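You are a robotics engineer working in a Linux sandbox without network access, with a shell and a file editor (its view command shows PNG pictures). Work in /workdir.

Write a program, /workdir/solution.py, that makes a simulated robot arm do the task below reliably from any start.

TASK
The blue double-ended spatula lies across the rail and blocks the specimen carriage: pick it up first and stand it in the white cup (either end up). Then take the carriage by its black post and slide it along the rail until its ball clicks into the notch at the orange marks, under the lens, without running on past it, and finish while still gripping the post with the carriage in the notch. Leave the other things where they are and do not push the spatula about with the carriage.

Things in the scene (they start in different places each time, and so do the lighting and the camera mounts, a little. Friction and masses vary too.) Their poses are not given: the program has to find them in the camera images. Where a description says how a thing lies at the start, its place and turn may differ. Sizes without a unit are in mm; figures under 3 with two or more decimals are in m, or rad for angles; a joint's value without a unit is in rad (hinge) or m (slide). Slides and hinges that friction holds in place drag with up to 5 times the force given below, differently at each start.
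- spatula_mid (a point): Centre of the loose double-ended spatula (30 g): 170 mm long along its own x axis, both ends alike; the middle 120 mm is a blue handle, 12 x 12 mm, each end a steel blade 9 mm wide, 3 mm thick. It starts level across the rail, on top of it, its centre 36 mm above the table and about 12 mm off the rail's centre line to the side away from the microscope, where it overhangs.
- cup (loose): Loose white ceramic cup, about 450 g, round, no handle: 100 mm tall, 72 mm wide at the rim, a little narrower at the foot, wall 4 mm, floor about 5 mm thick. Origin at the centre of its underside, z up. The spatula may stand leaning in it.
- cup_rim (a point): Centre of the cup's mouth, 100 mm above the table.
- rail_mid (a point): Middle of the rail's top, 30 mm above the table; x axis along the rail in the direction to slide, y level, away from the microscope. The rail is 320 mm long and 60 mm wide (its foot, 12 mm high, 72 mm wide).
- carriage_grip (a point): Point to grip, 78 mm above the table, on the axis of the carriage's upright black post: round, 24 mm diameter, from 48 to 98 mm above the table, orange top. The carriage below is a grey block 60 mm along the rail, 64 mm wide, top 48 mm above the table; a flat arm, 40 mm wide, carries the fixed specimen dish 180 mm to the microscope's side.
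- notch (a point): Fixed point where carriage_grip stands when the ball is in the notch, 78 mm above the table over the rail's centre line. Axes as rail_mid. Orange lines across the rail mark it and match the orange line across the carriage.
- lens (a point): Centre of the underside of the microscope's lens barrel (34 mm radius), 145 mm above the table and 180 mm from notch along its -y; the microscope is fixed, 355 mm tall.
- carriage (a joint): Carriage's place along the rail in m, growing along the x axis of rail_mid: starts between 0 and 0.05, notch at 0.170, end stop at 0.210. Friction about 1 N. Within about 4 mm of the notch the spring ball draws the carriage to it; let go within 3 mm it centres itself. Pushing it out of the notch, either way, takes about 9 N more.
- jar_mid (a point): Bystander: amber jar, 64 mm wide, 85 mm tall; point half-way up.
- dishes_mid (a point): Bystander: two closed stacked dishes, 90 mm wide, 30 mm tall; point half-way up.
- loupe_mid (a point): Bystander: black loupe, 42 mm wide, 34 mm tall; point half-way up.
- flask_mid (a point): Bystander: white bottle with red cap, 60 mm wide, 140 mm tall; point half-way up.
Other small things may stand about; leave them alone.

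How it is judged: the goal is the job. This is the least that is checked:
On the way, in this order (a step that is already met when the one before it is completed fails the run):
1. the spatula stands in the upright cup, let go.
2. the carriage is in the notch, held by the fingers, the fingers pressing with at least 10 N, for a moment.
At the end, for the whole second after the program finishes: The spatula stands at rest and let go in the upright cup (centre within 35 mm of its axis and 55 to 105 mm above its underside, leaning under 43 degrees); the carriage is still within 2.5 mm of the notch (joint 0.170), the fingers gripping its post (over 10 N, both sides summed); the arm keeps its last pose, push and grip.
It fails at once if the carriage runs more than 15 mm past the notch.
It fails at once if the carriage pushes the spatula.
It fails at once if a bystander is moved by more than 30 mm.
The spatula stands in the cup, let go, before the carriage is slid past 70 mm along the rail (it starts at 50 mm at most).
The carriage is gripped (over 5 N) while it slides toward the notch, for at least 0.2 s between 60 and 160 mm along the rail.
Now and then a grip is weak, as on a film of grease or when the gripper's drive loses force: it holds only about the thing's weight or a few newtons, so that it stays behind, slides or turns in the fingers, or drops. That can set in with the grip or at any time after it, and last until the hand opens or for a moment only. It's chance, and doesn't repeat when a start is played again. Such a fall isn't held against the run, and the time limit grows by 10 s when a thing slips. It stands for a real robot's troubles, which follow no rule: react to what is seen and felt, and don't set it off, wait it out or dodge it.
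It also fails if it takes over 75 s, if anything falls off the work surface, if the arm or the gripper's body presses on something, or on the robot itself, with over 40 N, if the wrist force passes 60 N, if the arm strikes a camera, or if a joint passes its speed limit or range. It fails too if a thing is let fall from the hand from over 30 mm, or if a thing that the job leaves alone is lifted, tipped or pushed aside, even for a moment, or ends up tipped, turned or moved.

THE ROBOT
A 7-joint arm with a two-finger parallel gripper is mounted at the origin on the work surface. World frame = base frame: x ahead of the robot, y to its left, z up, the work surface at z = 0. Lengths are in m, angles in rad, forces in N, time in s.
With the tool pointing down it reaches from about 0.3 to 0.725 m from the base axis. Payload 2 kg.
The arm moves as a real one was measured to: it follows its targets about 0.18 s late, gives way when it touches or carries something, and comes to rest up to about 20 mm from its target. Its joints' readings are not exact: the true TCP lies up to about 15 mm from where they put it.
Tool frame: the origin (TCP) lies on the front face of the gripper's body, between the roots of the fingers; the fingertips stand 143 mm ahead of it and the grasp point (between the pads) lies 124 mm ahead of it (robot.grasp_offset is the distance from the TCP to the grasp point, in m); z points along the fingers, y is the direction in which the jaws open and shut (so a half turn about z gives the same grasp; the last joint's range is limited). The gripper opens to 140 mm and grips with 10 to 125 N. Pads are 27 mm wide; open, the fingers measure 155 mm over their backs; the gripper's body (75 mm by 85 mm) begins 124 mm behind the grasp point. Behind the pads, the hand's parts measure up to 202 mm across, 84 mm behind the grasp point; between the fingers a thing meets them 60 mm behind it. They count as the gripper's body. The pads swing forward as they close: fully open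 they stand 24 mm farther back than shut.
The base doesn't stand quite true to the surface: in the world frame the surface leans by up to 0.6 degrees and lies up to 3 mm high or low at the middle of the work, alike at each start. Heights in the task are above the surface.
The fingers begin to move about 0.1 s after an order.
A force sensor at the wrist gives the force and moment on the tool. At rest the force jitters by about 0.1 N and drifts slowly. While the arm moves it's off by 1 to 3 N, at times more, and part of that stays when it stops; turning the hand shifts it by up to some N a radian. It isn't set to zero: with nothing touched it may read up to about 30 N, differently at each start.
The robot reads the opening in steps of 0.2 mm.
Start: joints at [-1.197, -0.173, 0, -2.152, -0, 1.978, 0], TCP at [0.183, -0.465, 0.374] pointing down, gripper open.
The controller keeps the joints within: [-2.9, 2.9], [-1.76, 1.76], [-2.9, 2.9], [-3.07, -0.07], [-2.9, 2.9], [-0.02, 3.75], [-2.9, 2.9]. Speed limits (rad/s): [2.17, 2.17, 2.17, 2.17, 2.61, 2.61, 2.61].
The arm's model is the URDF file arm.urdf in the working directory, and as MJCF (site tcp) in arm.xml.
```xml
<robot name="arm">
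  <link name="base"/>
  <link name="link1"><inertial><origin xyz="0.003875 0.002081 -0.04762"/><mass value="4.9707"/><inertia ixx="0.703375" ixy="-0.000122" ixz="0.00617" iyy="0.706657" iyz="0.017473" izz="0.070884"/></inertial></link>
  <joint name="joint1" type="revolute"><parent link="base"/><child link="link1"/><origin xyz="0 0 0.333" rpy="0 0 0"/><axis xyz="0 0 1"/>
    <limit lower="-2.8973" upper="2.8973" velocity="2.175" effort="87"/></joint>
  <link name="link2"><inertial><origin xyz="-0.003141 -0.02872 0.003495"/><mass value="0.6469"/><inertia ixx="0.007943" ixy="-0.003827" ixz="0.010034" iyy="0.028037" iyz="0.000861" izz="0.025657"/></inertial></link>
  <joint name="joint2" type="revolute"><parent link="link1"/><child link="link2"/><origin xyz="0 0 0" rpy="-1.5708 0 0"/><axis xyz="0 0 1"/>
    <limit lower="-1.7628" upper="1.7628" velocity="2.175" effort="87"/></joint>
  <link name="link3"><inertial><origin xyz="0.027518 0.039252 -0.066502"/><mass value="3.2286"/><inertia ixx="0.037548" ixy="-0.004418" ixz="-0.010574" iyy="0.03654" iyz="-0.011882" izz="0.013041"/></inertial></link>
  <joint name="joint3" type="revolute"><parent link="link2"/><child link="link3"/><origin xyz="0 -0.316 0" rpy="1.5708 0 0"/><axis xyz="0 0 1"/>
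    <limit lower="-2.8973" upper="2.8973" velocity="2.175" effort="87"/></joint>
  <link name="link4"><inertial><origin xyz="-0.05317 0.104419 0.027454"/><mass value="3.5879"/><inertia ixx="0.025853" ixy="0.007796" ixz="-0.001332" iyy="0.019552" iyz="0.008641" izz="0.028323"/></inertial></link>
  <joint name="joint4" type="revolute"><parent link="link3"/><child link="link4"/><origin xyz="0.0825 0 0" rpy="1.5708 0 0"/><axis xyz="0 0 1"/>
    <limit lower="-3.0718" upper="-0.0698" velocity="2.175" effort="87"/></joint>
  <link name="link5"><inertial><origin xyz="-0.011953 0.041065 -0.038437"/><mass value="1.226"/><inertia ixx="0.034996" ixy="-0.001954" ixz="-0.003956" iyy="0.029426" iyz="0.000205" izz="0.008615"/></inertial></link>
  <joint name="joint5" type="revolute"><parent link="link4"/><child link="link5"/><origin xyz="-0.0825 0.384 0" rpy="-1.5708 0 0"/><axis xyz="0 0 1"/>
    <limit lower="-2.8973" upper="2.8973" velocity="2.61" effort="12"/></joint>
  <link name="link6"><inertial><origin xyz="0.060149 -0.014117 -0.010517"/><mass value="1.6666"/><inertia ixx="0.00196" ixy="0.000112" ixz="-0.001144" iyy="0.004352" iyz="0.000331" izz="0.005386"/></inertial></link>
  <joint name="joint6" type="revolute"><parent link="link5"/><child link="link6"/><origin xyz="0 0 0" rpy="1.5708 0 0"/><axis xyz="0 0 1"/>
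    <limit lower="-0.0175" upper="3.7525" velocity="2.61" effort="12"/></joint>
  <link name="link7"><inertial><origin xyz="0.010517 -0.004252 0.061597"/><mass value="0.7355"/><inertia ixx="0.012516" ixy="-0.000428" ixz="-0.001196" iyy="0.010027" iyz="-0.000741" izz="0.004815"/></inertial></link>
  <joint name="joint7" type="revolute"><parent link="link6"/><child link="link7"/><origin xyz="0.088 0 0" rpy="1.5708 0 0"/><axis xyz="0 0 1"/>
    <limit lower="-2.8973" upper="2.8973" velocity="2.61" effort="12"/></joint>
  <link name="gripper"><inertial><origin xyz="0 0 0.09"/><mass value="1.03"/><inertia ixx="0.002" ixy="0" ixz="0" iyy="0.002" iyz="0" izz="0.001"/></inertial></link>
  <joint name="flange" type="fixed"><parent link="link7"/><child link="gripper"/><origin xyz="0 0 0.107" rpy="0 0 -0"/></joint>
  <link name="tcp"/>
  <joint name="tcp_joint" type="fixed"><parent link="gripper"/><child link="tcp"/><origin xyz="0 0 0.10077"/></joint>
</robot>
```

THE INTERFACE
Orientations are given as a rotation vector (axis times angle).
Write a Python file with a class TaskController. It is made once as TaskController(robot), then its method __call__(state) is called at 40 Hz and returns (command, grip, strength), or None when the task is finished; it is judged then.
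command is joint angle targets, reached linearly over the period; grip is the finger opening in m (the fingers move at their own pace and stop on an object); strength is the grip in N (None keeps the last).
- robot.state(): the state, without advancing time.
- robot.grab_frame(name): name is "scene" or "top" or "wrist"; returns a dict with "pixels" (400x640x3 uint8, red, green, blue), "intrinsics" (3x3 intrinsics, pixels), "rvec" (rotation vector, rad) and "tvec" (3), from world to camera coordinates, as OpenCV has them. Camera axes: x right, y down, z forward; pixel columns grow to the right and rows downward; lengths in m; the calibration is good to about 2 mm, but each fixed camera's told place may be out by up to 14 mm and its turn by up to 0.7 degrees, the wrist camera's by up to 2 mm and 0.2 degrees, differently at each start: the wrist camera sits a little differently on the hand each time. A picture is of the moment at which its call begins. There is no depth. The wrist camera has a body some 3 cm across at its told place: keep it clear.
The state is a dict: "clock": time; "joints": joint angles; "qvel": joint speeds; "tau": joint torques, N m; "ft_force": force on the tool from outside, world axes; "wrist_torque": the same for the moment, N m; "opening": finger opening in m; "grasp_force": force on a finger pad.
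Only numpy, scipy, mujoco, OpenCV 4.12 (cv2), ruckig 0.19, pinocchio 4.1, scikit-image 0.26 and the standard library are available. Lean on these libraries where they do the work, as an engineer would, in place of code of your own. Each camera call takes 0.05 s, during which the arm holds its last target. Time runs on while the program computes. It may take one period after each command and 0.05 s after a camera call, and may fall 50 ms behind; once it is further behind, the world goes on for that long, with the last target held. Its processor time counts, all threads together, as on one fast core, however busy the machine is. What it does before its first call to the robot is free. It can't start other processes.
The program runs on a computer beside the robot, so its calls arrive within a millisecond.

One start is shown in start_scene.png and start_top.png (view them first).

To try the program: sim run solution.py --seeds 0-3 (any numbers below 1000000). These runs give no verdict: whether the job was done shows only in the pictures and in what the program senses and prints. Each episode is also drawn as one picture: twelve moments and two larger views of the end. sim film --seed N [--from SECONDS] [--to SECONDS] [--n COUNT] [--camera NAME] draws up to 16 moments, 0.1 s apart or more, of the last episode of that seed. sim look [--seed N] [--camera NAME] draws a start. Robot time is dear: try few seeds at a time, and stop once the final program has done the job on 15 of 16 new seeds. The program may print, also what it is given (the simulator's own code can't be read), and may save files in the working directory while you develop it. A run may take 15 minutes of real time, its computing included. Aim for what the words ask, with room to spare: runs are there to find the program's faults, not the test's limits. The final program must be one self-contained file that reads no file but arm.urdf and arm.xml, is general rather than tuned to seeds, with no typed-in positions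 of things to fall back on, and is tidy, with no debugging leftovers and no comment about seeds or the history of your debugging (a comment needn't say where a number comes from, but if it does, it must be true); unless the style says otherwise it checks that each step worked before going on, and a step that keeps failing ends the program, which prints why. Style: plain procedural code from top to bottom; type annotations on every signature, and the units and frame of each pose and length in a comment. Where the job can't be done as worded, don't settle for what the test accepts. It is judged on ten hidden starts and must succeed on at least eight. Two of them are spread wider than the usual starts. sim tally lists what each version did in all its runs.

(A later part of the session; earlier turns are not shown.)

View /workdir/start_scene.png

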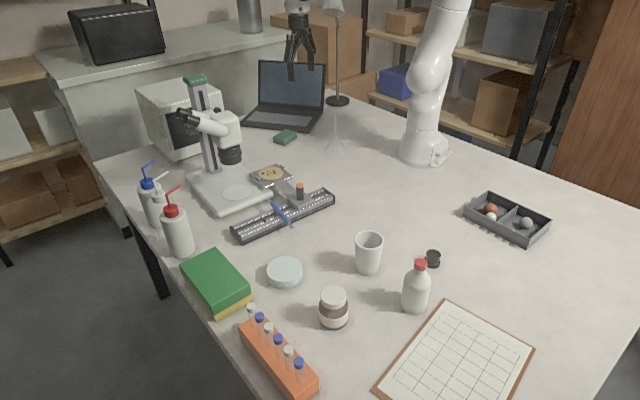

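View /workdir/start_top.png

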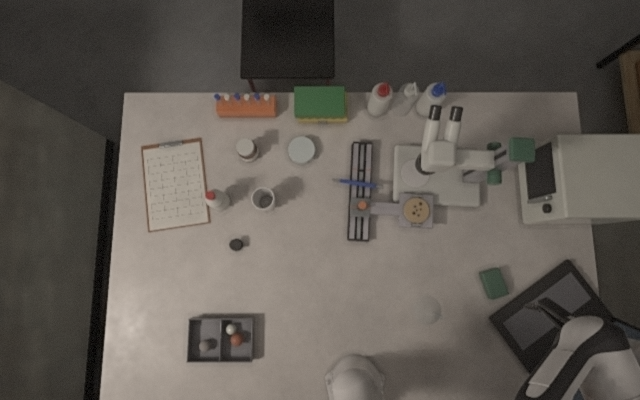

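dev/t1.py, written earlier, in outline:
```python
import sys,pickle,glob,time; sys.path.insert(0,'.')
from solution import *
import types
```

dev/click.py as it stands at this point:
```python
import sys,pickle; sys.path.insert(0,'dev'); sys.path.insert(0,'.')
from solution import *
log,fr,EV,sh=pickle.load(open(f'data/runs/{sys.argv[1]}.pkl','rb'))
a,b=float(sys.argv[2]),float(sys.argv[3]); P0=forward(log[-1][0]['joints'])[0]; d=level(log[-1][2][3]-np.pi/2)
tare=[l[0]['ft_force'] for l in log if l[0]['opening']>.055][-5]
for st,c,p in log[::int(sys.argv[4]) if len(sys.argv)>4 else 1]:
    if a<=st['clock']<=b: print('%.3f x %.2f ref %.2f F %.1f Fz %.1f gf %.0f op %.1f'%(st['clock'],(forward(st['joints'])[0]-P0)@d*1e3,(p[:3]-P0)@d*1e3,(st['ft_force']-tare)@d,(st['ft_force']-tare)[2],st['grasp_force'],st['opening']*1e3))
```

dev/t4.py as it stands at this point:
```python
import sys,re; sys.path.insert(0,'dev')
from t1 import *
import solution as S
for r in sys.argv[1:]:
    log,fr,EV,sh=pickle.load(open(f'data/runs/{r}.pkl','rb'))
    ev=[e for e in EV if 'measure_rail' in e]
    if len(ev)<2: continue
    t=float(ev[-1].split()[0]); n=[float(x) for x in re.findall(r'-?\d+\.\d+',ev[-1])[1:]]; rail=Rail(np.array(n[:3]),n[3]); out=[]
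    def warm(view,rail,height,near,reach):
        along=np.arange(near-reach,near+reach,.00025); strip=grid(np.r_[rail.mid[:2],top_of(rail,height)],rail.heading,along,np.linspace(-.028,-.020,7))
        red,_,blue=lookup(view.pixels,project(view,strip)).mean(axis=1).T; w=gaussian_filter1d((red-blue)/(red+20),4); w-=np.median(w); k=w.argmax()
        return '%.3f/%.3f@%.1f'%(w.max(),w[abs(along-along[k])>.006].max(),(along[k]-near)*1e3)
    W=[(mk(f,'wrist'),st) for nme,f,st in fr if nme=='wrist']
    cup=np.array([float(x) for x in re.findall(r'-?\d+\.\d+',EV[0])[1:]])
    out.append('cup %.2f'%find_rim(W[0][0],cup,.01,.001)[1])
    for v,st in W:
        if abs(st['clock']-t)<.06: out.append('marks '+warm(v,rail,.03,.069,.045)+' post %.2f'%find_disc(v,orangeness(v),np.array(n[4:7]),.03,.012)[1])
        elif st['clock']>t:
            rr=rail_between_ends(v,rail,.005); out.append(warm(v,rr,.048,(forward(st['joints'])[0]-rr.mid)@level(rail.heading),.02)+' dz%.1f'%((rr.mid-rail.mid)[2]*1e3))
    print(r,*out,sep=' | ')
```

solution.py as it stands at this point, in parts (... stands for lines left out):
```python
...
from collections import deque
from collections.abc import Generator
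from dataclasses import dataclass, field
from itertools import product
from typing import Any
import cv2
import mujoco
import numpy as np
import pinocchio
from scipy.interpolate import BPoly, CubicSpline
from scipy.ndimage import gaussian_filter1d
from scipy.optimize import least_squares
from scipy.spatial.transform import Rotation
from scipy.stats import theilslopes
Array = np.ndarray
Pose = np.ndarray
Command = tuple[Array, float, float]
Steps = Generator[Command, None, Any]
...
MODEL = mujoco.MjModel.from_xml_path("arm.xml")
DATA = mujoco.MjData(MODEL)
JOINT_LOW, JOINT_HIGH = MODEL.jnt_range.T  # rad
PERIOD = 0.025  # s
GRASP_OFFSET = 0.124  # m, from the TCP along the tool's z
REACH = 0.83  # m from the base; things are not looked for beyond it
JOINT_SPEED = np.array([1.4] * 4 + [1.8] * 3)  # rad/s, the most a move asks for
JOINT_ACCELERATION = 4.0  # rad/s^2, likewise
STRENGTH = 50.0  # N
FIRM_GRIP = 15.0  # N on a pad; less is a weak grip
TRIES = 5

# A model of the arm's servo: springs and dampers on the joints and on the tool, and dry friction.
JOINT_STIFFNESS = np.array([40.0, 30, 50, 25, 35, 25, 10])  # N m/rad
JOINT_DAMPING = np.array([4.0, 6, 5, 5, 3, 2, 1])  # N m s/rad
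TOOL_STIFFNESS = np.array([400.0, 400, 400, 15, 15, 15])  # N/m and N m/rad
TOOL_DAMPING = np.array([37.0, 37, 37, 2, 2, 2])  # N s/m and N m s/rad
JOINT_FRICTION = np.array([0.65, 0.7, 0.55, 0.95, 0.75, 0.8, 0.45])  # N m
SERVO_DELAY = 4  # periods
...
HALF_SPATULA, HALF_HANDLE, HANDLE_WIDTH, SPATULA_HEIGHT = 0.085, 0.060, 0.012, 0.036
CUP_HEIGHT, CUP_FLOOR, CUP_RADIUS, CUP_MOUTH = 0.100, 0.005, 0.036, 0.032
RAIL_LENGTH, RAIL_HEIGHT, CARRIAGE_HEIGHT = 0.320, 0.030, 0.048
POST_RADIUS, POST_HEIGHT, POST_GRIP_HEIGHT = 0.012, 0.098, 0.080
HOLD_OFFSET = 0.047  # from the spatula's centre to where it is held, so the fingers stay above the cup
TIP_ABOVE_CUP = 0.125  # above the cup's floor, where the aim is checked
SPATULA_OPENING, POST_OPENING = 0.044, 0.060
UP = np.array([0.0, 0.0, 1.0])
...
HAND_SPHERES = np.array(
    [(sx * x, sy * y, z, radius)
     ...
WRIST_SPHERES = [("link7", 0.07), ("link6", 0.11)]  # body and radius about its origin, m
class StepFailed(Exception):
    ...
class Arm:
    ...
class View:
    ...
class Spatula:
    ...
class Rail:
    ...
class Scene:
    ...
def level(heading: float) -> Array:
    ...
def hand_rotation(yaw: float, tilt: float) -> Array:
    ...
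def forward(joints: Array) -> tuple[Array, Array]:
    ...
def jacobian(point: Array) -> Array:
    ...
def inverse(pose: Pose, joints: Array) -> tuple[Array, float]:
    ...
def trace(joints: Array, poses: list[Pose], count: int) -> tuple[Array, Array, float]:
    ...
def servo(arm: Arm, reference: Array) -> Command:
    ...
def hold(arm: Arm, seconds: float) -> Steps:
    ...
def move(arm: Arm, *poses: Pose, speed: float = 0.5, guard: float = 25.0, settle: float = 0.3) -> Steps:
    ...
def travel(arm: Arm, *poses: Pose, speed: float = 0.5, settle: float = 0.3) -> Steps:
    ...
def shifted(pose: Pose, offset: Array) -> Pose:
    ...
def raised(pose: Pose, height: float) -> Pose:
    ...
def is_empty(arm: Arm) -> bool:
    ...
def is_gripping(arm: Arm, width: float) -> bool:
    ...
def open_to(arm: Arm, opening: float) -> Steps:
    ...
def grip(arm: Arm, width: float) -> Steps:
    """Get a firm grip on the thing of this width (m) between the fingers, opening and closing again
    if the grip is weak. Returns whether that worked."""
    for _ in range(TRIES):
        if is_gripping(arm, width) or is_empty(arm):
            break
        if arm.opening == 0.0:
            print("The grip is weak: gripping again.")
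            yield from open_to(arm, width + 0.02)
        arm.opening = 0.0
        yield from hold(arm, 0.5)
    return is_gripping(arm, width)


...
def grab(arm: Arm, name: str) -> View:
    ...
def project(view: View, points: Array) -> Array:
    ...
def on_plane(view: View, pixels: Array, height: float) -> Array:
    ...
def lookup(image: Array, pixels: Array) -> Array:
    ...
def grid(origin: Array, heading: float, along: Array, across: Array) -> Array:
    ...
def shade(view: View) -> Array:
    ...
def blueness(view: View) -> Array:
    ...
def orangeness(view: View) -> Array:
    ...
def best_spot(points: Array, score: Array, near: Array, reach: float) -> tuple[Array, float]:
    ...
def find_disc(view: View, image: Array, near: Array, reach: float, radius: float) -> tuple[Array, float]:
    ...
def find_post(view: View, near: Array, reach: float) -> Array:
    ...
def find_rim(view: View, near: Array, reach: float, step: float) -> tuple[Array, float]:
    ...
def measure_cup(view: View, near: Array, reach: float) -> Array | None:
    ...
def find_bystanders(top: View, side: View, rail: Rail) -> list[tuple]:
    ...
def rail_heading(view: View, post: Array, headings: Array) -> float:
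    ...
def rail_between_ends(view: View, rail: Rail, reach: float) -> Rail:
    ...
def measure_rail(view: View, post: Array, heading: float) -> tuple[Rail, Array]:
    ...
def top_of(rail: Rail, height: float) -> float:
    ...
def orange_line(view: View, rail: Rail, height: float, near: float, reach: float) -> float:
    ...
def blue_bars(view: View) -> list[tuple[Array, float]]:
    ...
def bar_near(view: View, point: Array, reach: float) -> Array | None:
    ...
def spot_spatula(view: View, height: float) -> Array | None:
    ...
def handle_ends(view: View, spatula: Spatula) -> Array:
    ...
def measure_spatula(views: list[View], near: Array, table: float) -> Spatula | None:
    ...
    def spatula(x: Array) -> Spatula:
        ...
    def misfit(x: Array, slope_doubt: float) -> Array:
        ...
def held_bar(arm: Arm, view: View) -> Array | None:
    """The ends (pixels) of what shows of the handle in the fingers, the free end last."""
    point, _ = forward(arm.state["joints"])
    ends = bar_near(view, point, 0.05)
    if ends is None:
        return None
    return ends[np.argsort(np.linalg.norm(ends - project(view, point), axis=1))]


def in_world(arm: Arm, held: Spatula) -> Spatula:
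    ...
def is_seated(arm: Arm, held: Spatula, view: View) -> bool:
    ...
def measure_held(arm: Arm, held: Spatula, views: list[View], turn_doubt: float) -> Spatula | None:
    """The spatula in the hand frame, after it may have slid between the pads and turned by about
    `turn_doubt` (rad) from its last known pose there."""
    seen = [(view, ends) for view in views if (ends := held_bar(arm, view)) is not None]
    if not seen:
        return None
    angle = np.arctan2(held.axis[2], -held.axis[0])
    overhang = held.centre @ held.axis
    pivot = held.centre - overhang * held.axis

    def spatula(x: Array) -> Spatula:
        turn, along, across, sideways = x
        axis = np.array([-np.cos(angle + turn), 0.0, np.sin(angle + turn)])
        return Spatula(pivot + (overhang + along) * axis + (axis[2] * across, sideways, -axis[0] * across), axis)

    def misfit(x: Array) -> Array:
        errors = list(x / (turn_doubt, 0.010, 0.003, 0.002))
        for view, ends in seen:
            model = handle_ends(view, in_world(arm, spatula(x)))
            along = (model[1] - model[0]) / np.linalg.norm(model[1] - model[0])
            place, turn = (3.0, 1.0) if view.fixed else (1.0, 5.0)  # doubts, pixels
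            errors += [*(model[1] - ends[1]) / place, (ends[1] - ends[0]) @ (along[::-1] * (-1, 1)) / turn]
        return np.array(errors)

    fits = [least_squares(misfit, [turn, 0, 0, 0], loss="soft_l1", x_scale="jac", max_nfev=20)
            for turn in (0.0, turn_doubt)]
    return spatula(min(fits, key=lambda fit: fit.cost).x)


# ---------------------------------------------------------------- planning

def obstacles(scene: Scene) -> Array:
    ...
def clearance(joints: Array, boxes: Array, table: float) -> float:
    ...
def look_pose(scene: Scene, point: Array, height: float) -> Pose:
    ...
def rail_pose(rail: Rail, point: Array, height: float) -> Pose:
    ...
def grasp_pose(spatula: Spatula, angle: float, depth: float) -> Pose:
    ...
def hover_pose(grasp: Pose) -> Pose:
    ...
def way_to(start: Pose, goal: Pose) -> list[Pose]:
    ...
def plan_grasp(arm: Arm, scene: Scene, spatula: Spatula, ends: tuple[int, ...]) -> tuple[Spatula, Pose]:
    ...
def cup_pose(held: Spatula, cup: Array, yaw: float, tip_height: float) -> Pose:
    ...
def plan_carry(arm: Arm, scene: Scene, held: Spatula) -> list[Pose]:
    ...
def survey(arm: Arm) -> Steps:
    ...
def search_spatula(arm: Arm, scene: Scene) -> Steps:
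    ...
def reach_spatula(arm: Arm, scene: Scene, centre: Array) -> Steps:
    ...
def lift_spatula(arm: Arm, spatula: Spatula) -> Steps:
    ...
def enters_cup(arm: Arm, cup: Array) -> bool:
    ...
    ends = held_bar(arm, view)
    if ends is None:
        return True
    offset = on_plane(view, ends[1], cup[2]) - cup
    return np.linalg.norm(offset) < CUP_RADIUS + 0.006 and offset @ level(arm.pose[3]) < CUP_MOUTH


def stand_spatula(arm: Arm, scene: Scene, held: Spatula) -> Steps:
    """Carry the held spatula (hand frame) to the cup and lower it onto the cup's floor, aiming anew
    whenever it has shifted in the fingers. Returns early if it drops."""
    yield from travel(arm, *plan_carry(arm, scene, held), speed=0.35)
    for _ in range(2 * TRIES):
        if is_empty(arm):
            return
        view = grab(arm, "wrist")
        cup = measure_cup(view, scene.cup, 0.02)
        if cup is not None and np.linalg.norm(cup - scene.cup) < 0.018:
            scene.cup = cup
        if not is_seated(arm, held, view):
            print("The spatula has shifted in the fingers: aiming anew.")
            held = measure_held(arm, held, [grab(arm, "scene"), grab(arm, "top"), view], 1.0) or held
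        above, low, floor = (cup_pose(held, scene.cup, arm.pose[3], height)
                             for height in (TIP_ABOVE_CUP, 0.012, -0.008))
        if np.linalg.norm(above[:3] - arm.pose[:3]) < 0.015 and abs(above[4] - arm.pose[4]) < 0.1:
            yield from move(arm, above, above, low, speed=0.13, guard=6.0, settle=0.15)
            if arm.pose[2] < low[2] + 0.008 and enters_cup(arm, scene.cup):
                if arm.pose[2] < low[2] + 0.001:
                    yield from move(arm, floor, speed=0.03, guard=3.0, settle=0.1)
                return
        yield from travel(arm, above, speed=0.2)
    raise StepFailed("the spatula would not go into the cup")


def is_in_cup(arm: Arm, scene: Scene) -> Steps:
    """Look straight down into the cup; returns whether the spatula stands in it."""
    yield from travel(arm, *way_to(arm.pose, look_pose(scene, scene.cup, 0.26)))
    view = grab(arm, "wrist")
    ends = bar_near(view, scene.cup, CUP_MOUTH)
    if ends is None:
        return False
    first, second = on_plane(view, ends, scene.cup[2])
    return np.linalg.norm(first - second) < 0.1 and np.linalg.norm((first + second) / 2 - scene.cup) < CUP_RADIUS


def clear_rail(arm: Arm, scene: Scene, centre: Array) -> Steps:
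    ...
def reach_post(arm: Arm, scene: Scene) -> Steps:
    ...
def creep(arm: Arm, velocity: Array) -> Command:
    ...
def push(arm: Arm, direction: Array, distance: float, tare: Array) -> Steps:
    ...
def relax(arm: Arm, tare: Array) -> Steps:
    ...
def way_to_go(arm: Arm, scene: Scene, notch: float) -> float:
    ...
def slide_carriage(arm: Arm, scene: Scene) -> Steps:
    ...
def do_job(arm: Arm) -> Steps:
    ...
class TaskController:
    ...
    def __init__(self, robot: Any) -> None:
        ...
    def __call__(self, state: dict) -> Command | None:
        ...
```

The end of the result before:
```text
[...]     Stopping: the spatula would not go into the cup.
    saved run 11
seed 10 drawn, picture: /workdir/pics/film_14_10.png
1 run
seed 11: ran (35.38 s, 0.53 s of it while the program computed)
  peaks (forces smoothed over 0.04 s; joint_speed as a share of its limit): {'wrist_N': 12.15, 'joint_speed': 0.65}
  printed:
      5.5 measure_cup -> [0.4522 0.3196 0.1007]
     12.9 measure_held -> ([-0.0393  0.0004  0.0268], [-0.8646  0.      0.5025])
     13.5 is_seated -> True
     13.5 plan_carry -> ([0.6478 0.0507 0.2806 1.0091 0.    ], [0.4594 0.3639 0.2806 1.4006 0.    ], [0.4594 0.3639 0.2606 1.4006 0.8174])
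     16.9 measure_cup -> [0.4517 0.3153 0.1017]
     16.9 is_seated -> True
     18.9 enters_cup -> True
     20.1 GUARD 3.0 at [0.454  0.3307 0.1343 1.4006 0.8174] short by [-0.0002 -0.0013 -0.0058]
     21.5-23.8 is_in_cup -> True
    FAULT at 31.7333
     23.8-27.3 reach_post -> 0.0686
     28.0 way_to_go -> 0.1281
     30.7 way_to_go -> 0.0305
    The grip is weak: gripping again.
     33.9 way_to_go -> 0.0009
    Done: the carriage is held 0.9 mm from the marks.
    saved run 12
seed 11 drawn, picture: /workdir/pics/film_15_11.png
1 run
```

```bash
cd /workdir; cat > dev/t6.py <<'E'
import sys,re; sys.path.insert(0,'dev')
from t1 import *
log,fr,EV,sh=pickle.load(open(f'data/runs/{sys.argv[1]}.pkl','rb')); print(sh); ims=[]
for n,f,st in fr:
    if float(sys.argv[2])<st['clock']<float(sys.argv[3]):
        arm=types.SimpleNamespace(robot=types.SimpleNamespace(grab_frame=lambda n:f),camera_shift=sh,state=st); v=grab(arm,n)
        p,R=forward(st['joints']); u=project(v,p); e=held_bar(arm,v); k=4
        im=cv2.resize(cv2.convertScaleAbs(f['pixels'][:,:,::-1],alpha=1.3),None,fx=k,fy=k,interpolation=cv2.INTER_CUBIC)
        cv2.circle(im,((u+.5)*k).astype(int),4,(0,255,0),-1)
        for b,w in blue_bars(v): cv2.line(im,*((b+.5)*k).astype(int),(0,255,255))
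        if e is not None: cv2.circle(im,((e[1]+.5)*k).astype(int),4,(0,0,255),-1)
        c=((u)*k).astype(int); im=cv2.getRectSubPix(im,(560,560),(float(c[0]),float(c[1]))); cv2.putText(im,'%s %.1f'%(n,st['clock']),(5,20),0,.7,(0,255,255),2); ims.append(im)
while len(ims)%3: ims.append(ims[0]*0)
cv2.imwrite('m.png',np.vstack([np.hstack(ims[i:i+3]) for i in range(0,len(ims),3)]))
E
python dev/t6.py 11 14 16.5; python dev/click.py 12 31.5 34 4
```

View /workdir/m.png

View /workdir/pics/film_14_10.png

```text
{'top': array([ 0.0138, -0.0057,  0.0024]), 'scene': array([ 0.0128, -0.0161,  0.0089])}
31.533 x -8.45 ref 0.32 F -4.8 Fz 0.7 gf 52 op 22.1
31.633 x -5.92 ref 2.32 F -4.2 Fz 0.5 gf 52 op 22.1
31.733 x -3.50 ref 3.96 F -3.1 Fz -0.3 gf 52 op 22.1
31.833 x 0.14 ref 4.89 F -7.2 Fz 7.0 gf 52 op 22.1
31.933 x 1.79 ref 4.89 F 1.3 Fz -0.3 gf 0 op 31.8
32.033 x 1.85 ref 4.88 F -0.3 Fz 0.1 gf 0 op 32.1
32.133 x 1.85 ref 4.82 F 0.0 Fz 0.1 gf 0 op 32.1
32.233 x 1.85 ref 4.81 F -0.0 Fz 0.3 gf 0 op 32.1
32.333 x 1.86 ref 4.80 F 0.0 Fz 0.2 gf 0 op 32.1
32.433 x 1.86 ref 4.79 F -0.1 Fz 0.2 gf 0 op 32.1
32.533 x 1.86 ref 4.76 F -0.0 Fz -0.1 gf 0 op 32.1
32.633 x 1.89 ref 4.73 F -0.0 Fz 0.2 gf 0 op 32.1
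32.733 x 1.90 ref 4.71 F -0.1 Fz -0.0 gf 0 op 32.1
32.833 x 1.93 ref 4.68 F -0.0 Fz 0.1 gf 0 op 32.1
32.933 x 1.93 ref 4.68 F 0.1 Fz 0.2 gf 0 op 32.1
33.033 x 1.97 ref 4.68 F -0.1 Fz 0.1 gf 0 op 32.1
33.133 x 1.94 ref 4.68 F 0.1 Fz 0.1 gf 0 op 32.1
33.233 x 1.95 ref 4.68 F 0.0 Fz 0.0 gf 0 op 43.9
33.333 x 1.94 ref 4.68 F -0.1 Fz 0.1 gf 0 op 44.1
33.433 x 1.94 ref 4.68 F 0.0 Fz 0.1 gf 0 op 44.1
33.533 x 1.95 ref 4.68 F -0.1 Fz 0.2 gf 0 op 44.1
33.633 x 0.42 ref 4.68 F -6.0 Fz 20.6 gf 39 op 22.5
33.733 x 0.02 ref 4.68 F -5.0 Fz 1.9 gf 54 op 22.1
33.833 x 0.00 ref 4.68 F -4.7 Fz 0.8 gf 53 op 21.8
33.933 x 0.03 ref 4.68 F -4.6 Fz 0.9 gf 53 op 21.8
```

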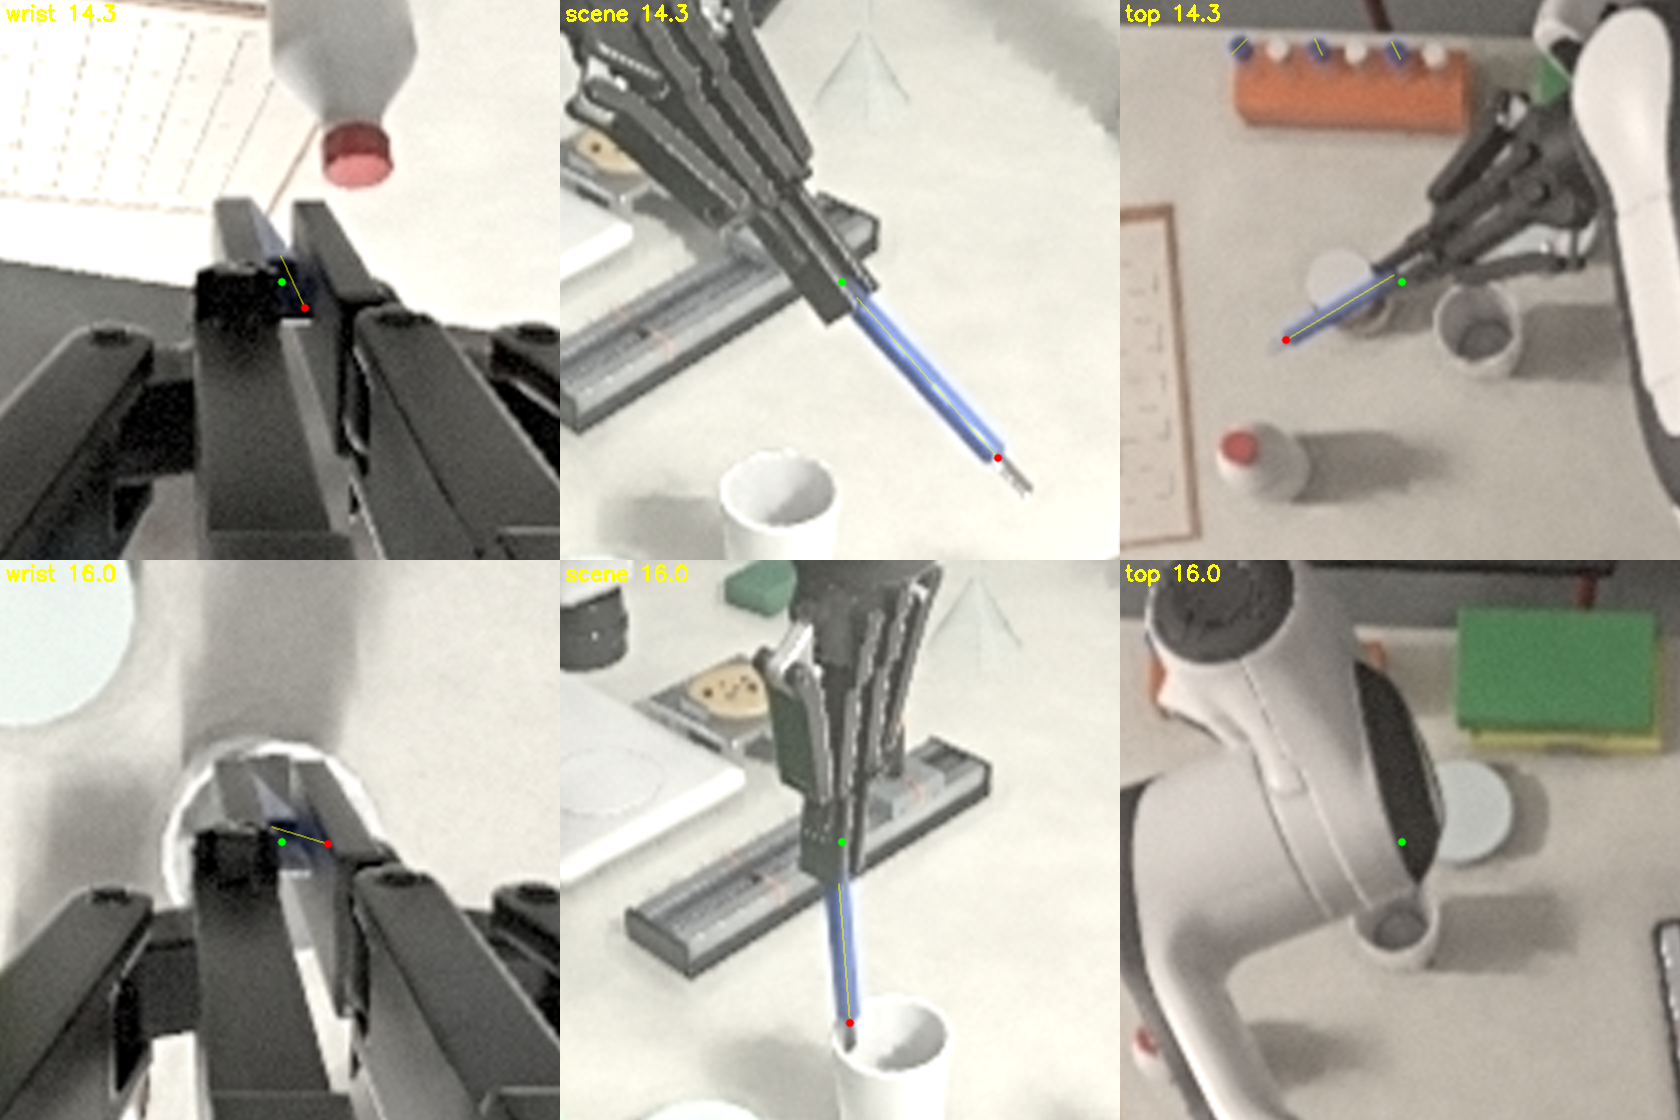

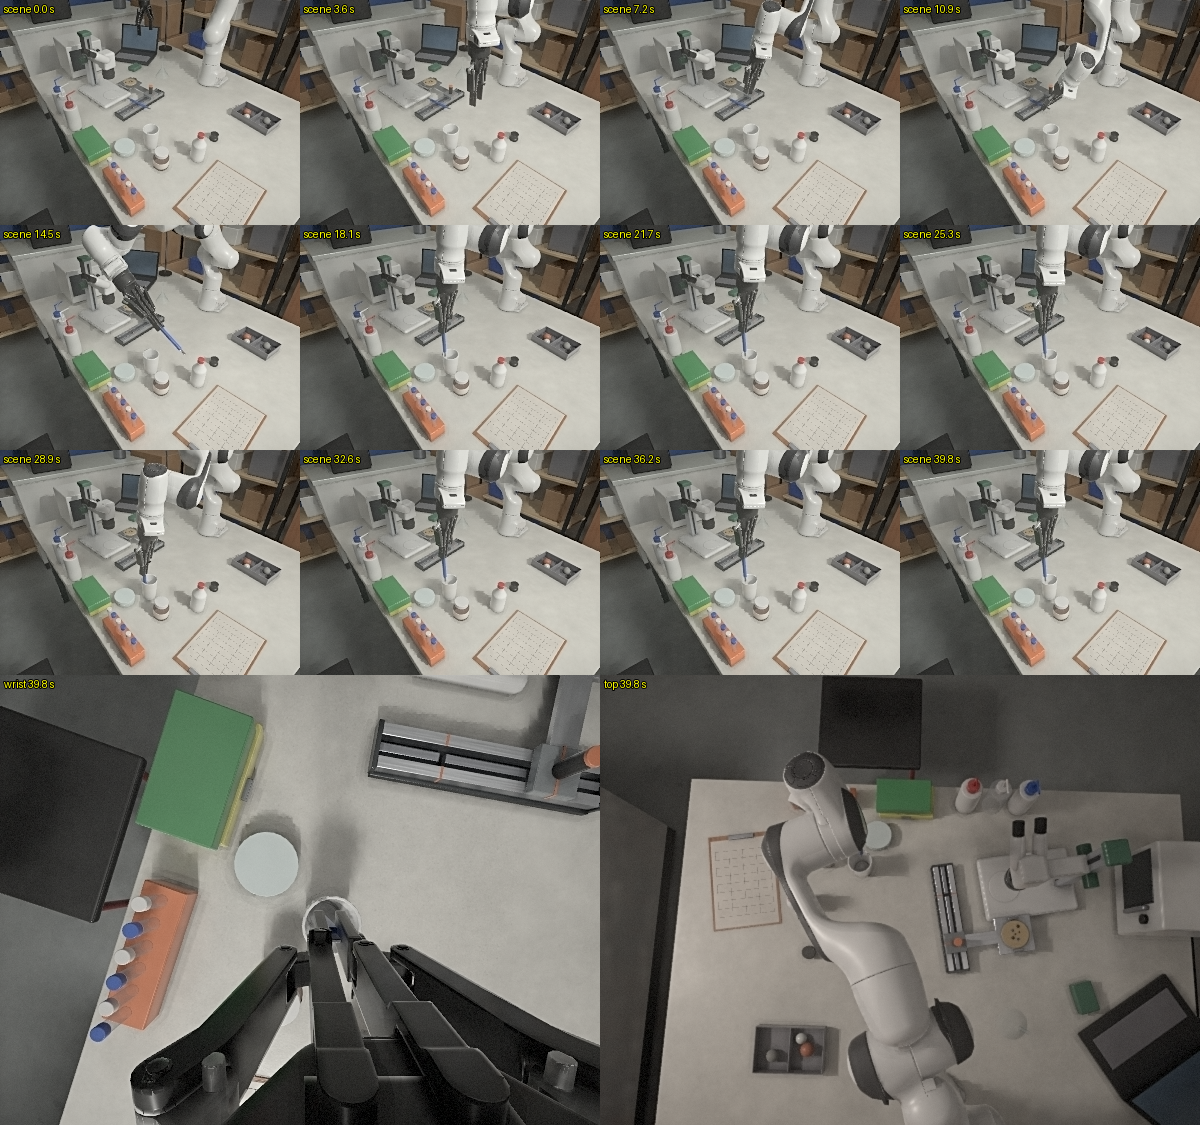

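```bash
cd /workdir; python - <<'E'
s=open('solution.py').read()
def rep(a,b):
    global s
    assert s.count(a)==1,(s.count(a),a); s=s.replace(a,b)
rep('''    """The ends (pixels) of what shows of the handle in the fingers, the free end last."""''','''    """The ends (pixels) of what shows of the handle in the fingers, the free end last.
    None if the free end does not stand clear of the fingers in this view."""''')
rep('''    return ends[np.argsort(np.linalg.norm(ends - project(view, point), axis=1))]
''','''    distances = np.linalg.norm(ends - project(view, point), axis=1)
    ends = ends[np.argsort(distances)]
    clear = distances.max() > 18 if view.fixed else ends[1, 1] < project(view, point)[1] - 28
    return ends if clear else None
''')
rep("    pivot = held.centre - overhang * held.axis\n","    pivot = (held.centre - overhang * held.axis) * (1, 0, 1)\n")
rep('''    fits = [least_squares(misfit, [turn, 0, 0, 0], loss="soft_l1", x_scale="jac", max_nfev=20)
            for turn in (0.0, turn_doubt)]''','''    possible = np.array([np.pi, 0.05, 0.012, 0.003])
    fits = [least_squares(misfit, [turn, 0, 0, 0], bounds=(-possible, possible), loss="soft_l1",
                          x_scale=possible, max_nfev=30) for turn in (0.01, turn_doubt)]''')
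rep('''        arm.opening = 0.0
        yield from hold(arm, 0.5)
''','''        for arm.opening in np.arange(arm.opening, width - 0.004, -0.08 * PERIOD):
            yield from hold(arm, PERIOD)
        arm.opening = 0.0
        yield from hold(arm, 0.35)
''')
rep('''        cup = measure_cup(view, scene.cup, 0.02)
''','''        cup = measure_cup(view, scene.cup, 0.02) if arm.pose[4] > 0.5 else None  # else the fingers hide it
''')
s=s.replace("for arm.opening in np.arange(arm.opening, width - 0.004, -0.08 * PERIOD):\n","while arm.opening > width - 0.004:\n            arm.opening -= CLOSING_SPEED * PERIOD\n")
rep("FIRM_GRIP =","CLOSING_SPEED = 0.08  # m/s\nFIRM_GRIP =")
open('solution.py','w').write(s)
E
cat > dev/t7.py <<'E'
import sys,re; sys.path.insert(0,'dev')
from t1 import *
def V(fr,sh,t,names):
    out=[]
    for nm in names:
        n,f,st=[x for x in fr if x[0]==nm and abs(x[2]['clock']-t)<.08][0]
        arm=types.SimpleNamespace(robot=types.SimpleNamespace(grab_frame=lambda n:f),camera_shift=sh,state=st); out.append(grab(arm,n))
    return arm,out
for r,ts,h in [(11,(14.3,16.0),Spatula(np.array([-.0378,.0017,.0312]),np.array([-.8178,0,.5756]))),(10,(14.7,),Spatula(np.array([-.0451,.0006,.0125]),np.array([-.9845,0,.1751]))),(0,(17.1,),Spatula(np.array([-.0378,.0016,.0317]),np.array([-.8148,0,.5797]))),(6,(41.7,),Spatula(np.array([-.0462,.001,.0311]),np.array([-.9657,0,.2598])))]:
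    log,fr,EV,sh=pickle.load(open(f'data/runs/{r}.pkl','rb'))
    for t in ts:
        for names in (('scene','top','wrist'),('scene','top'),('scene',),('top',),('wrist',)):
            arm,v=V(fr,sh,t,names); m=measure_held(arm,h,v,1.0)
            print(r,t,names,None if m is None else ('beta %.0f'%np.degrees(np.arctan2(m.axis[2],-m.axis[0])),'tip',(m.centre+.085*m.axis)*1e3//1),is_seated(arm,h,v[-1]))
E
python dev/t7.py;  echo "plan_carry 0.75 0.011972 0.55 1" > dev/mode.txt; sim run dev/fault.py --seeds 10 | grep -v -e bystanders -e measure_spat -e plan_grasp -e measure_rail
```

```text
11 14.3 ('scene', 'top', 'wrist') ('beta 97', 'tip', array([ 20.,   0., 140.])) False
11 14.3 ('scene', 'top') ('beta 97', 'tip', array([ 20.,   0., 140.])) False
11 14.3 ('scene',) ('beta 98', 'tip', array([ 20.,   0., 140.])) False
11 14.3 ('top',) ('beta 96', 'tip', array([ 16.,   0., 138.])) False
11 14.3 ('wrist',) None False
11 16.0 ('scene', 'top', 'wrist') ('beta 101', 'tip', array([ 28.,   0., 139.])) False
11 16.0 ('scene', 'top') ('beta 101', 'tip', array([ 28.,   0., 139.])) False
11 16.0 ('scene',) ('beta 101', 'tip', array([ 28.,   0., 139.])) False
11 16.0 ('top',) None False
11 16.0 ('wrist',) None False
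10 14.7 ('scene', 'top', 'wrist') ('beta 42', 'tip', array([-99.,   1.,  95.])) False
10 14.7 ('scene', 'top') ('beta 40', 'tip', array([-105.,    0.,   93.])) False
10 14.7 ('scene',) ('beta 40', 'tip', array([-105.,    0.,   93.])) False
10 14.7 ('top',) None False
10 14.7 ('wrist',) ('beta 44', 'tip', array([-98.,   1.,  99.])) False
0 17.1 ('scene', 'top', 'wrist') ('beta 41', 'tip', array([-99.,   0.,  88.])) False
0 17.1 ('scene', 'top') ('beta 41', 'tip', array([-97.,   0.,  86.])) False
0 17.1 ('scene',) ('beta 41', 'tip', array([-97.,   0.,  86.])) True
0 17.1 ('top',) None False
0 17.1 ('wrist',) ('beta 42', 'tip', array([-99.,   0.,  93.])) False
6 41.7 ('scene', 'top', 'wrist') ('beta 16', 'tip', array([-129.,    0.,   54.])) True
6 41.7 ('scene', 'top') ('beta 16', 'tip', array([-125.,    0.,   54.])) False
6 41.7 ('scene',) ('beta 16', 'tip', array([-125.,    0.,   54.])) True
6 41.7 ('top',) None False
6 41.7 ('wrist',) ('beta 19', 'tip', array([-129.,   -1.,   63.])) True
seed 10: ran (33.25 s, 0.38 s of it while the program computed)
  peaks (forces smoothed over 0.04 s; joint_speed as a share of its limit): {'wrist_N': 7.22, 'joint_speed': 0.65}
  printed:
      4.5 measure_cup -> [0.6737 0.2355 0.1043]
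     11.4 measure_held -> ([-0.0376  0.0019  0.0311], [-0.8177  0.      0.5757])
    FAULT at 12.825
     12.1 is_seated -> True
     12.1 plan_carry -> ([0.5464 0.0192 0.2866 1.8287 0.    ], [0.661  0.2661 0.2866 1.9071 0.    ], [0.661  0.2661 0.2666 1.9071 0.7854])
       true 13.0 0.012005 0.6932138185948133
    The spatula has shifted in the fingers: aiming anew.
     14.8 measure_cup -> [0.6701 0.2325 0.0987]
     14.8 is_seated -> False
     14.8 measure_held -> ([0.0094 0.0003 0.0566], [0.1306 0.     0.9914])
    The spatula has shifted in the fingers: aiming anew.
     16.4 is_seated -> False
     16.4 measure_held -> ([0.0098 0.0002 0.0583], [0.142  0.     0.9899])
     18.4 enters_cup -> True
     19.1 GUARD 3.0 at [ 0.6703  0.2311  0.1579  1.9071 -0.1425] short by [ 0.      0.     -0.0181]
     20.6-21.9 is_in_cup -> True
     21.9-25.4 reach_post -> 0.0686
     26.4 way_to_go -> 0.1496
     29.5 way_to_go -> 0.0304
     31.8 way_to_go -> 0.0006
    Done: the carriage is held 0.6 mm from the marks.
    saved run 13
seed 10 drawn, picture: /workdir/pics/film_16_10.png
1 run
```

```bash
cd /workdir; python - <<'E'
s=open('solution.py').read()
def rep(a,b):
    global s
    assert s.count(a)==1,(s.count(a),a); s=s.replace(a,b)
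rep('''                if arm.pose[2] < low[2] + 0.001:
                    yield from move(arm, floor, speed=0.03, guard=3.0, settle=0.1)
''','''                yield from touch_down(arm, floor)
''')
rep('''def stand_spatula(''','''def touch_down(arm: Arm, lowest: Pose) -> Steps:
    """Lower the hand toward this pose until what it holds is felt to stand on something."""
    tare = yield from hold(arm, 0.15)
    for _ in range(TRIES):
        if (yield from move(arm, lowest, speed=0.03, guard=3.0, settle=0.1)):
            return
        if (yield from hold(arm, 0.1))[2] - tare[2] > 1.5:
            return


def stand_spatula(''')
rep("ends = bar_near(view, scene.cup, CUP_MOUTH)","ends = bar_near(view, scene.cup, CUP_MOUTH - HANDLE_WIDTH / 2)")
rep("    return np.linalg.norm(first - second) < 0.1 and np.linalg.norm((first + second) / 2 - scene.cup) < CUP_RADIUS","    steep = np.linalg.norm(first - second) < 0.1  # lying across the rim it would show its full length\n    return steep and np.linalg.norm((first + second) / 2 - scene.cup) < 0.045")
open('solution.py','w').write(s)
E
F="grep -v -e bystanders -e measure_rail -e plan_carry"; echo "plan_carry 0.75 0.02 0.5 0" > dev/mode.txt; sim run dev/fault.py --seeds 12,13,14 | $F;  echo "measure_held 0 0.011972 99 1" > dev/mode.txt; sim run dev/fault.py --seeds 15 | $F
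```

```text
seed 12: ran (47.33 s, 0.8 s of it while the program computed)
  peaks (forces smoothed over 0.04 s; joint_speed as a share of its limit): {'wrist_N': 10.63, 'joint_speed': 0.69}
  printed:
      4.9 measure_cup -> [0.5107 0.2241 0.0589]
      6.7 measure_spatula -> ([ 0.6209 -0.0814  0.0419], [ 0.011   0.9999 -0.0002])
      6.7 plan_grasp -> (([ 0.6209 -0.0814  0.0419], [-0.011  -0.9999  0.0002]), [ 0.6215 -0.0321  0.0452  1.5598 -0.6111])
      8.9 measure_spatula -> ([ 0.6209 -0.078   0.0402], [0.0092 1.     0.0002])
      8.9 plan_grasp -> (([ 0.6209 -0.078   0.0402], [-0.0092 -1.     -0.0002]), [ 0.6213 -0.0287  0.0435  1.5616 -0.6106])
     12.0 measure_held -> ([-0.0381  0.0013  0.031 ], [-0.8179  0.      0.5754])
    FAULT at 13.375
     12.6 is_seated -> True
    The spatula is not in the cup.
     16.8-18.9 is_in_cup -> False
     18.9-20.3 search_spatula -> [0.5944 0.0232 0.0281]
     20.3 measure_spatula -> ([0.5979 0.0245 0.014 ], [-0.1922  0.9814 -0.0006])
     20.3 plan_grasp -> (([0.5979 0.0245 0.014 ], [-0.1922  0.9814 -0.0006]), [ 0.6076 -0.0247  0.0318 -1.3774 -0.1739])
     24.0 measure_spatula -> ([0.5952 0.0208 0.0104], [ 0.1958 -0.9806  0.0008])
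     24.0 plan_grasp -> (([0.5952 0.0208 0.0104], [-0.1958  0.9806 -0.0008]), [ 0.6047 -0.0267  0.0263 -1.3738 -0.0864])
     27.2 measure_held -> ([-0.0492  0.0008  0.0201], [-0.9961  0.      0.0885])
     27.9 is_seated -> True
     30.5 measure_cup -> None
     30.5 is_seated -> True
     31.4 GUARD 6.0 at [ 0.531   0.2     0.2148 -0.8955  1.2553] short by [-0.0149  0.0186 -0.1031]
     32.0 measure_cup -> None
     32.0 is_seated -> True
     33.0 GUARD 6.0 at [ 0.5308  0.2003  0.213  -0.8955  1.2553] short by [-0.0146  0.0182 -0.1013]
     33.5 measure_cup -> None
     33.5 is_seated -> True
     34.5 GUARD 6.0 at [ 0.5308  0.2003  0.213  -0.8955  1.2553] short by [-0.0146  0.0182 -0.1013]
     35.1 measure_cup -> None
     35.1 is_seated -> True
     36.0 GUARD 6.0 at [ 0.5308  0.2003  0.213  -0.8955  1.2553] short by [-0.0146  0.0182 -0.1013]
     36.6 measure_cup -> None
     36.6 is_seated -> True
     37.6 GUARD 6.0 at [ 0.5308  0.2003  0.213  -0.8955  1.2553] short by [-0.0146  0.0182 -0.1013]
     38.2 measure_cup -> None
     38.2 is_seated -> True
     39.1 GUARD 6.0 at [ 0.5308  0.2003  0.213  -0.8955  1.2553] short by [-0.0146  0.0182 -0.1013]
     39.8 measure_cup -> None
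     39.8 is_seated -> True
     40.7 GUARD 6.0 at [ 0.5308  0.2003  0.213  -0.8955  1.2553] short by [-0.0146  0.0182 -0.1013]
     41.3 measure_cup -> None
     41.3 is_seated -> True
     42.2 GUARD 6.0 at [ 0.5308  0.2003  0.213  -0.8955  1.2553] short by [-0.0146  0.0182 -0.1013]
     42.9 measure_cup -> None
     42.9 is_seated -> True
     43.8 GUARD 6.0 at [ 0.5308  0.2003  0.213  -0.8955  1.2553] short by [-0.0146  0.0182 -0.1013]
     44.4 measure_cup -> None
     44.4 is_seated -> True
     45.4 GUARD 6.0 at [ 0.5308  0.2003  0.213  -0.8955  1.2553] short by [-0.0146  0.0182 -0.1013]
    Stopping: the spatula would not go into the cup.
    saved run 14
seed 13: ran (69.78 s, 0.78 s of it while the program computed)
  peaks (forces smoothed over 0.04 s; joint_speed as a share of its limit): {'wrist_N': 3.31, 'joint_speed': 0.69}
  printed:
      5.1 measure_cup -> [0.6214 0.3274 0.1057]
      6.5 measure_spatula -> ([0.5988 0.0861 0.0399], [-0.0806  0.9967 -0.    ])
      6.5 plan_grasp -> (([0.5988 0.0861 0.0399], [ 0.0806 -0.9967  0.    ]), [ 0.5948  0.1352  0.0432  1.6515 -0.6109])
      8.6 measure_spatula -> ([0.598  0.0885 0.0374], [-0.0836  0.9965  0.0005])
      8.6 plan_grasp -> (([0.598  0.0885 0.0374], [ 0.0836 -0.9965 -0.0005]), [ 0.5939  0.1376  0.0407  1.6545 -0.6104])
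     11.8 measure_held -> ([-0.0381 -0.0004  0.0305], [-0.819   0.      0.5738])
    FAULT at 13.2167
     12.5 is_seated -> True
    The spatula is not in the cup.
     16.3-18.1 is_in_cup -> False
     18.1-19.6 search_spatula -> [0.5626 0.1779 0.0259]
     19.6 measure_spatula -> ([0.5659 0.1797 0.0099], [ 0.1976  0.9803 -0.0004])
     19.6 plan_grasp -> (([0.5659 0.1797 0.0099], [ 0.1976  0.9803 -0.0004]), [ 0.5557  0.1291  0.0273 -1.7697 -0.2614])
     24.0 measure_spatula -> ([0.567  0.1757 0.0069], [-0.2007 -0.9796  0.0005])
     24.0 plan_grasp -> (([0.567  0.1757 0.0069], [ 0.2007  0.9796 -0.0005]), [ 0.557   0.1266  0.0247 -1.7729 -0.174 ])
     27.3 measure_held -> ([-0.0482 -0.0005  0.0272], [-0.9847  0.      0.174 ])
     27.9 is_seated -> True
     33.7 measure_cup -> None
     33.7 is_seated -> True
     35.8 enters_cup -> False
     37.2 measure_cup -> None
     37.2 is_seated -> True
     39.2 enters_cup -> False
     40.7 measure_cup -> None
     40.7 is_seated -> True
     42.7 enters_cup -> False
     44.2 measure_cup -> None
     44.2 is_seated -> True
     46.2 enters_cup -> False
     47.6 measure_cup -> None
     47.6 is_seated -> True
     49.7 enters_cup -> False
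     51.1 measure_cup -> None
     51.1 is_seated -> True
     53.1 enters_cup -> False
     54.6 measure_cup -> None
     54.6 is_seated -> True
     56.6 enters_cup -> False
     58.1 measure_cup -> None
     58.1 is_seated -> True
     60.1 enters_cup -> False
     61.5 measure_cup -> None
     61.5 is_seated -> True
     63.6 enters_cup -> False
     65.0 measure_cup -> None
     65.0 is_seated -> True
     67.0 enters_cup -> False
    Stopping: the spatula would not go into the cup.
    saved run 16
seed 14: ran (46.55 s, 0.95 s of it while the program computed)
  peaks (forces smoothed over 0.04 s; joint_speed as a share of its limit): {'wrist_N': 4.83, 'joint_speed': 0.67}
  printed:
      5.2 measure_cup -> [0.638  0.3233 0.1057]
      6.7 measure_spatula -> ([0.626  0.0212 0.0415], [-0.0118  0.9999  0.0005])
      6.7 plan_grasp -> (([0.626  0.0212 0.0415], [ 0.0118 -0.9999 -0.0005]), [ 0.6254  0.0705  0.0448  1.5826 -0.6103])
      8.9 measure_spatula -> ([0.6251 0.0236 0.0402], [-0.0122  0.9999  0.0009])
      8.9 plan_grasp -> (([0.6251 0.0236 0.0402], [ 0.0122 -0.9999 -0.0009]), [ 0.6245  0.0729  0.0435  1.583  -0.61  ])
     12.1 measure_held -> ([-0.0375  0.0007  0.0307], [-0.8181  0.      0.575 ])
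    FAULT at 13.475
     12.7 is_seated -> True
    The spatula is not in the cup.
     17.1-18.9 is_in_cup -> False
     18.9-20.2 search_spatula -> [0.6193 0.1278 0.0264]
     20.2 measure_spatula -> ([0.6246 0.129  0.0133], [-0.5396  0.8419  0.0002])
     20.2 plan_grasp -> (([0.6246 0.129  0.0133], [ 0.5396 -0.8419 -0.0002]), [ 0.5967  0.1725  0.0307  2.1408 -0.2616])
     22.2 measure_spatula -> ([0.6224 0.1316 0.0132], [-0.5412  0.8409  0.0004])
     22.2 plan_grasp -> (([0.6224 0.1316 0.0132], [ 0.5412 -0.8409 -0.0004]), [ 0.5944  0.1751  0.0306  2.1426 -0.2614])
     25.4 measure_held -> ([-0.0434  0.0005  0.0297], [-0.9657  0.      0.2597])
     26.1 is_seated -> True
     28.5 measure_cup -> None
     28.5 is_seated -> True
     30.5 enters_cup -> True
     33.4-35.3 is_in_cup -> True
     35.3-38.8 reach_post -> 0.0685
     39.8 way_to_go -> 0.1483
     42.8 way_to_go -> 0.0301
     45.1 way_to_go -> 0.0011
    Done: the carriage is held 1.1 mm from the marks.
    saved run 15
seed 12 drawn, picture: /workdir/pics/film_19_12.png
seed 13 drawn, picture: /workdir/pics/film_19_13.png
seed 14 drawn, picture: /workdir/pics/film_19_14.png
3 run
seed 15: ran (45.71 s, 0.48 s of it while the program computed)
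  peaks (forces smoothed over 0.04 s; joint_speed as a share of its limit): {'wrist_N': 8.66, 'joint_speed': 0.69}
  printed:
      4.6 measure_cup -> [0.6762 0.2509 0.1069]
      6.0 measure_spatula -> ([0.6379 0.1012 0.0403], [ 0.3807  0.9247 -0.    ])
      6.0 plan_grasp -> (([0.6379 0.1012 0.0403], [-0.3807 -0.9247  0.    ]), [ 0.6563  0.1459  0.0441  1.1802 -0.3491])
      7.9 measure_spatula -> ([0.6363 0.1017 0.0395], [0.3781 0.9258 0.0003])
      7.9 plan_grasp -> (([0.6363 0.1017 0.0395], [-0.3781 -0.9258 -0.0003]), [ 0.6546  0.1465  0.0433  1.183  -0.3488])
    FAULT at 11.05
     11.1 measure_held -> ([-0.0455  0.0016  0.0208], [-0.9393  0.      0.3431])
       true 11.5 0.012005 0.47832508105784655
     11.7 is_seated -> False
       true 12.0 0.012005 0.4900756571441889
       true 12.5 0.012005 0.5270949751138687
    The spatula did not come along.
     14.1-15.9 search_spatula -> [0.6416 0.1    0.0264]
     15.9 measure_spatula -> ([0.638  0.0995 0.0405], [ 0.3842  0.9232 -0.    ])
     15.9 plan_grasp -> (([0.638  0.0995 0.0405], [-0.3842 -0.9232  0.    ]), [ 0.6567  0.1445  0.0441  1.1764 -0.4364])
     18.0 measure_spatula -> ([0.6362 0.0989 0.0395], [0.3822 0.9241 0.0002])
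     18.0 plan_grasp -> (([0.6362 0.0989 0.0395], [-0.3822 -0.9241 -0.0002]), [ 0.6548  0.1439  0.0432  1.1786 -0.4361])
     21.2 measure_held -> ([-0.0424  0.0018  0.0244], [-0.9049  0.      0.4255])
     21.8 is_seated -> True
     25.7 measure_cup -> None
     25.7 is_seated -> True
     27.7 enters_cup -> True
     29.3 GUARD 3.0 at [ 0.6898  0.2467  0.1364 -0.4301  0.9043] short by [-0.0003  0.0001 -0.0013]
     30.7-34.7 is_in_cup -> True
     34.7-37.7 reach_post -> 0.0686
     38.8 way_to_go -> 0.1480
     41.8 way_to_go -> 0.0309
     44.2 way_to_go -> 0.0012
    Done: the carriage is held 1.2 mm from the marks.
    saved run 17
seed 15 drawn, picture: /workdir/pics/film_20_15.png
1 run
```

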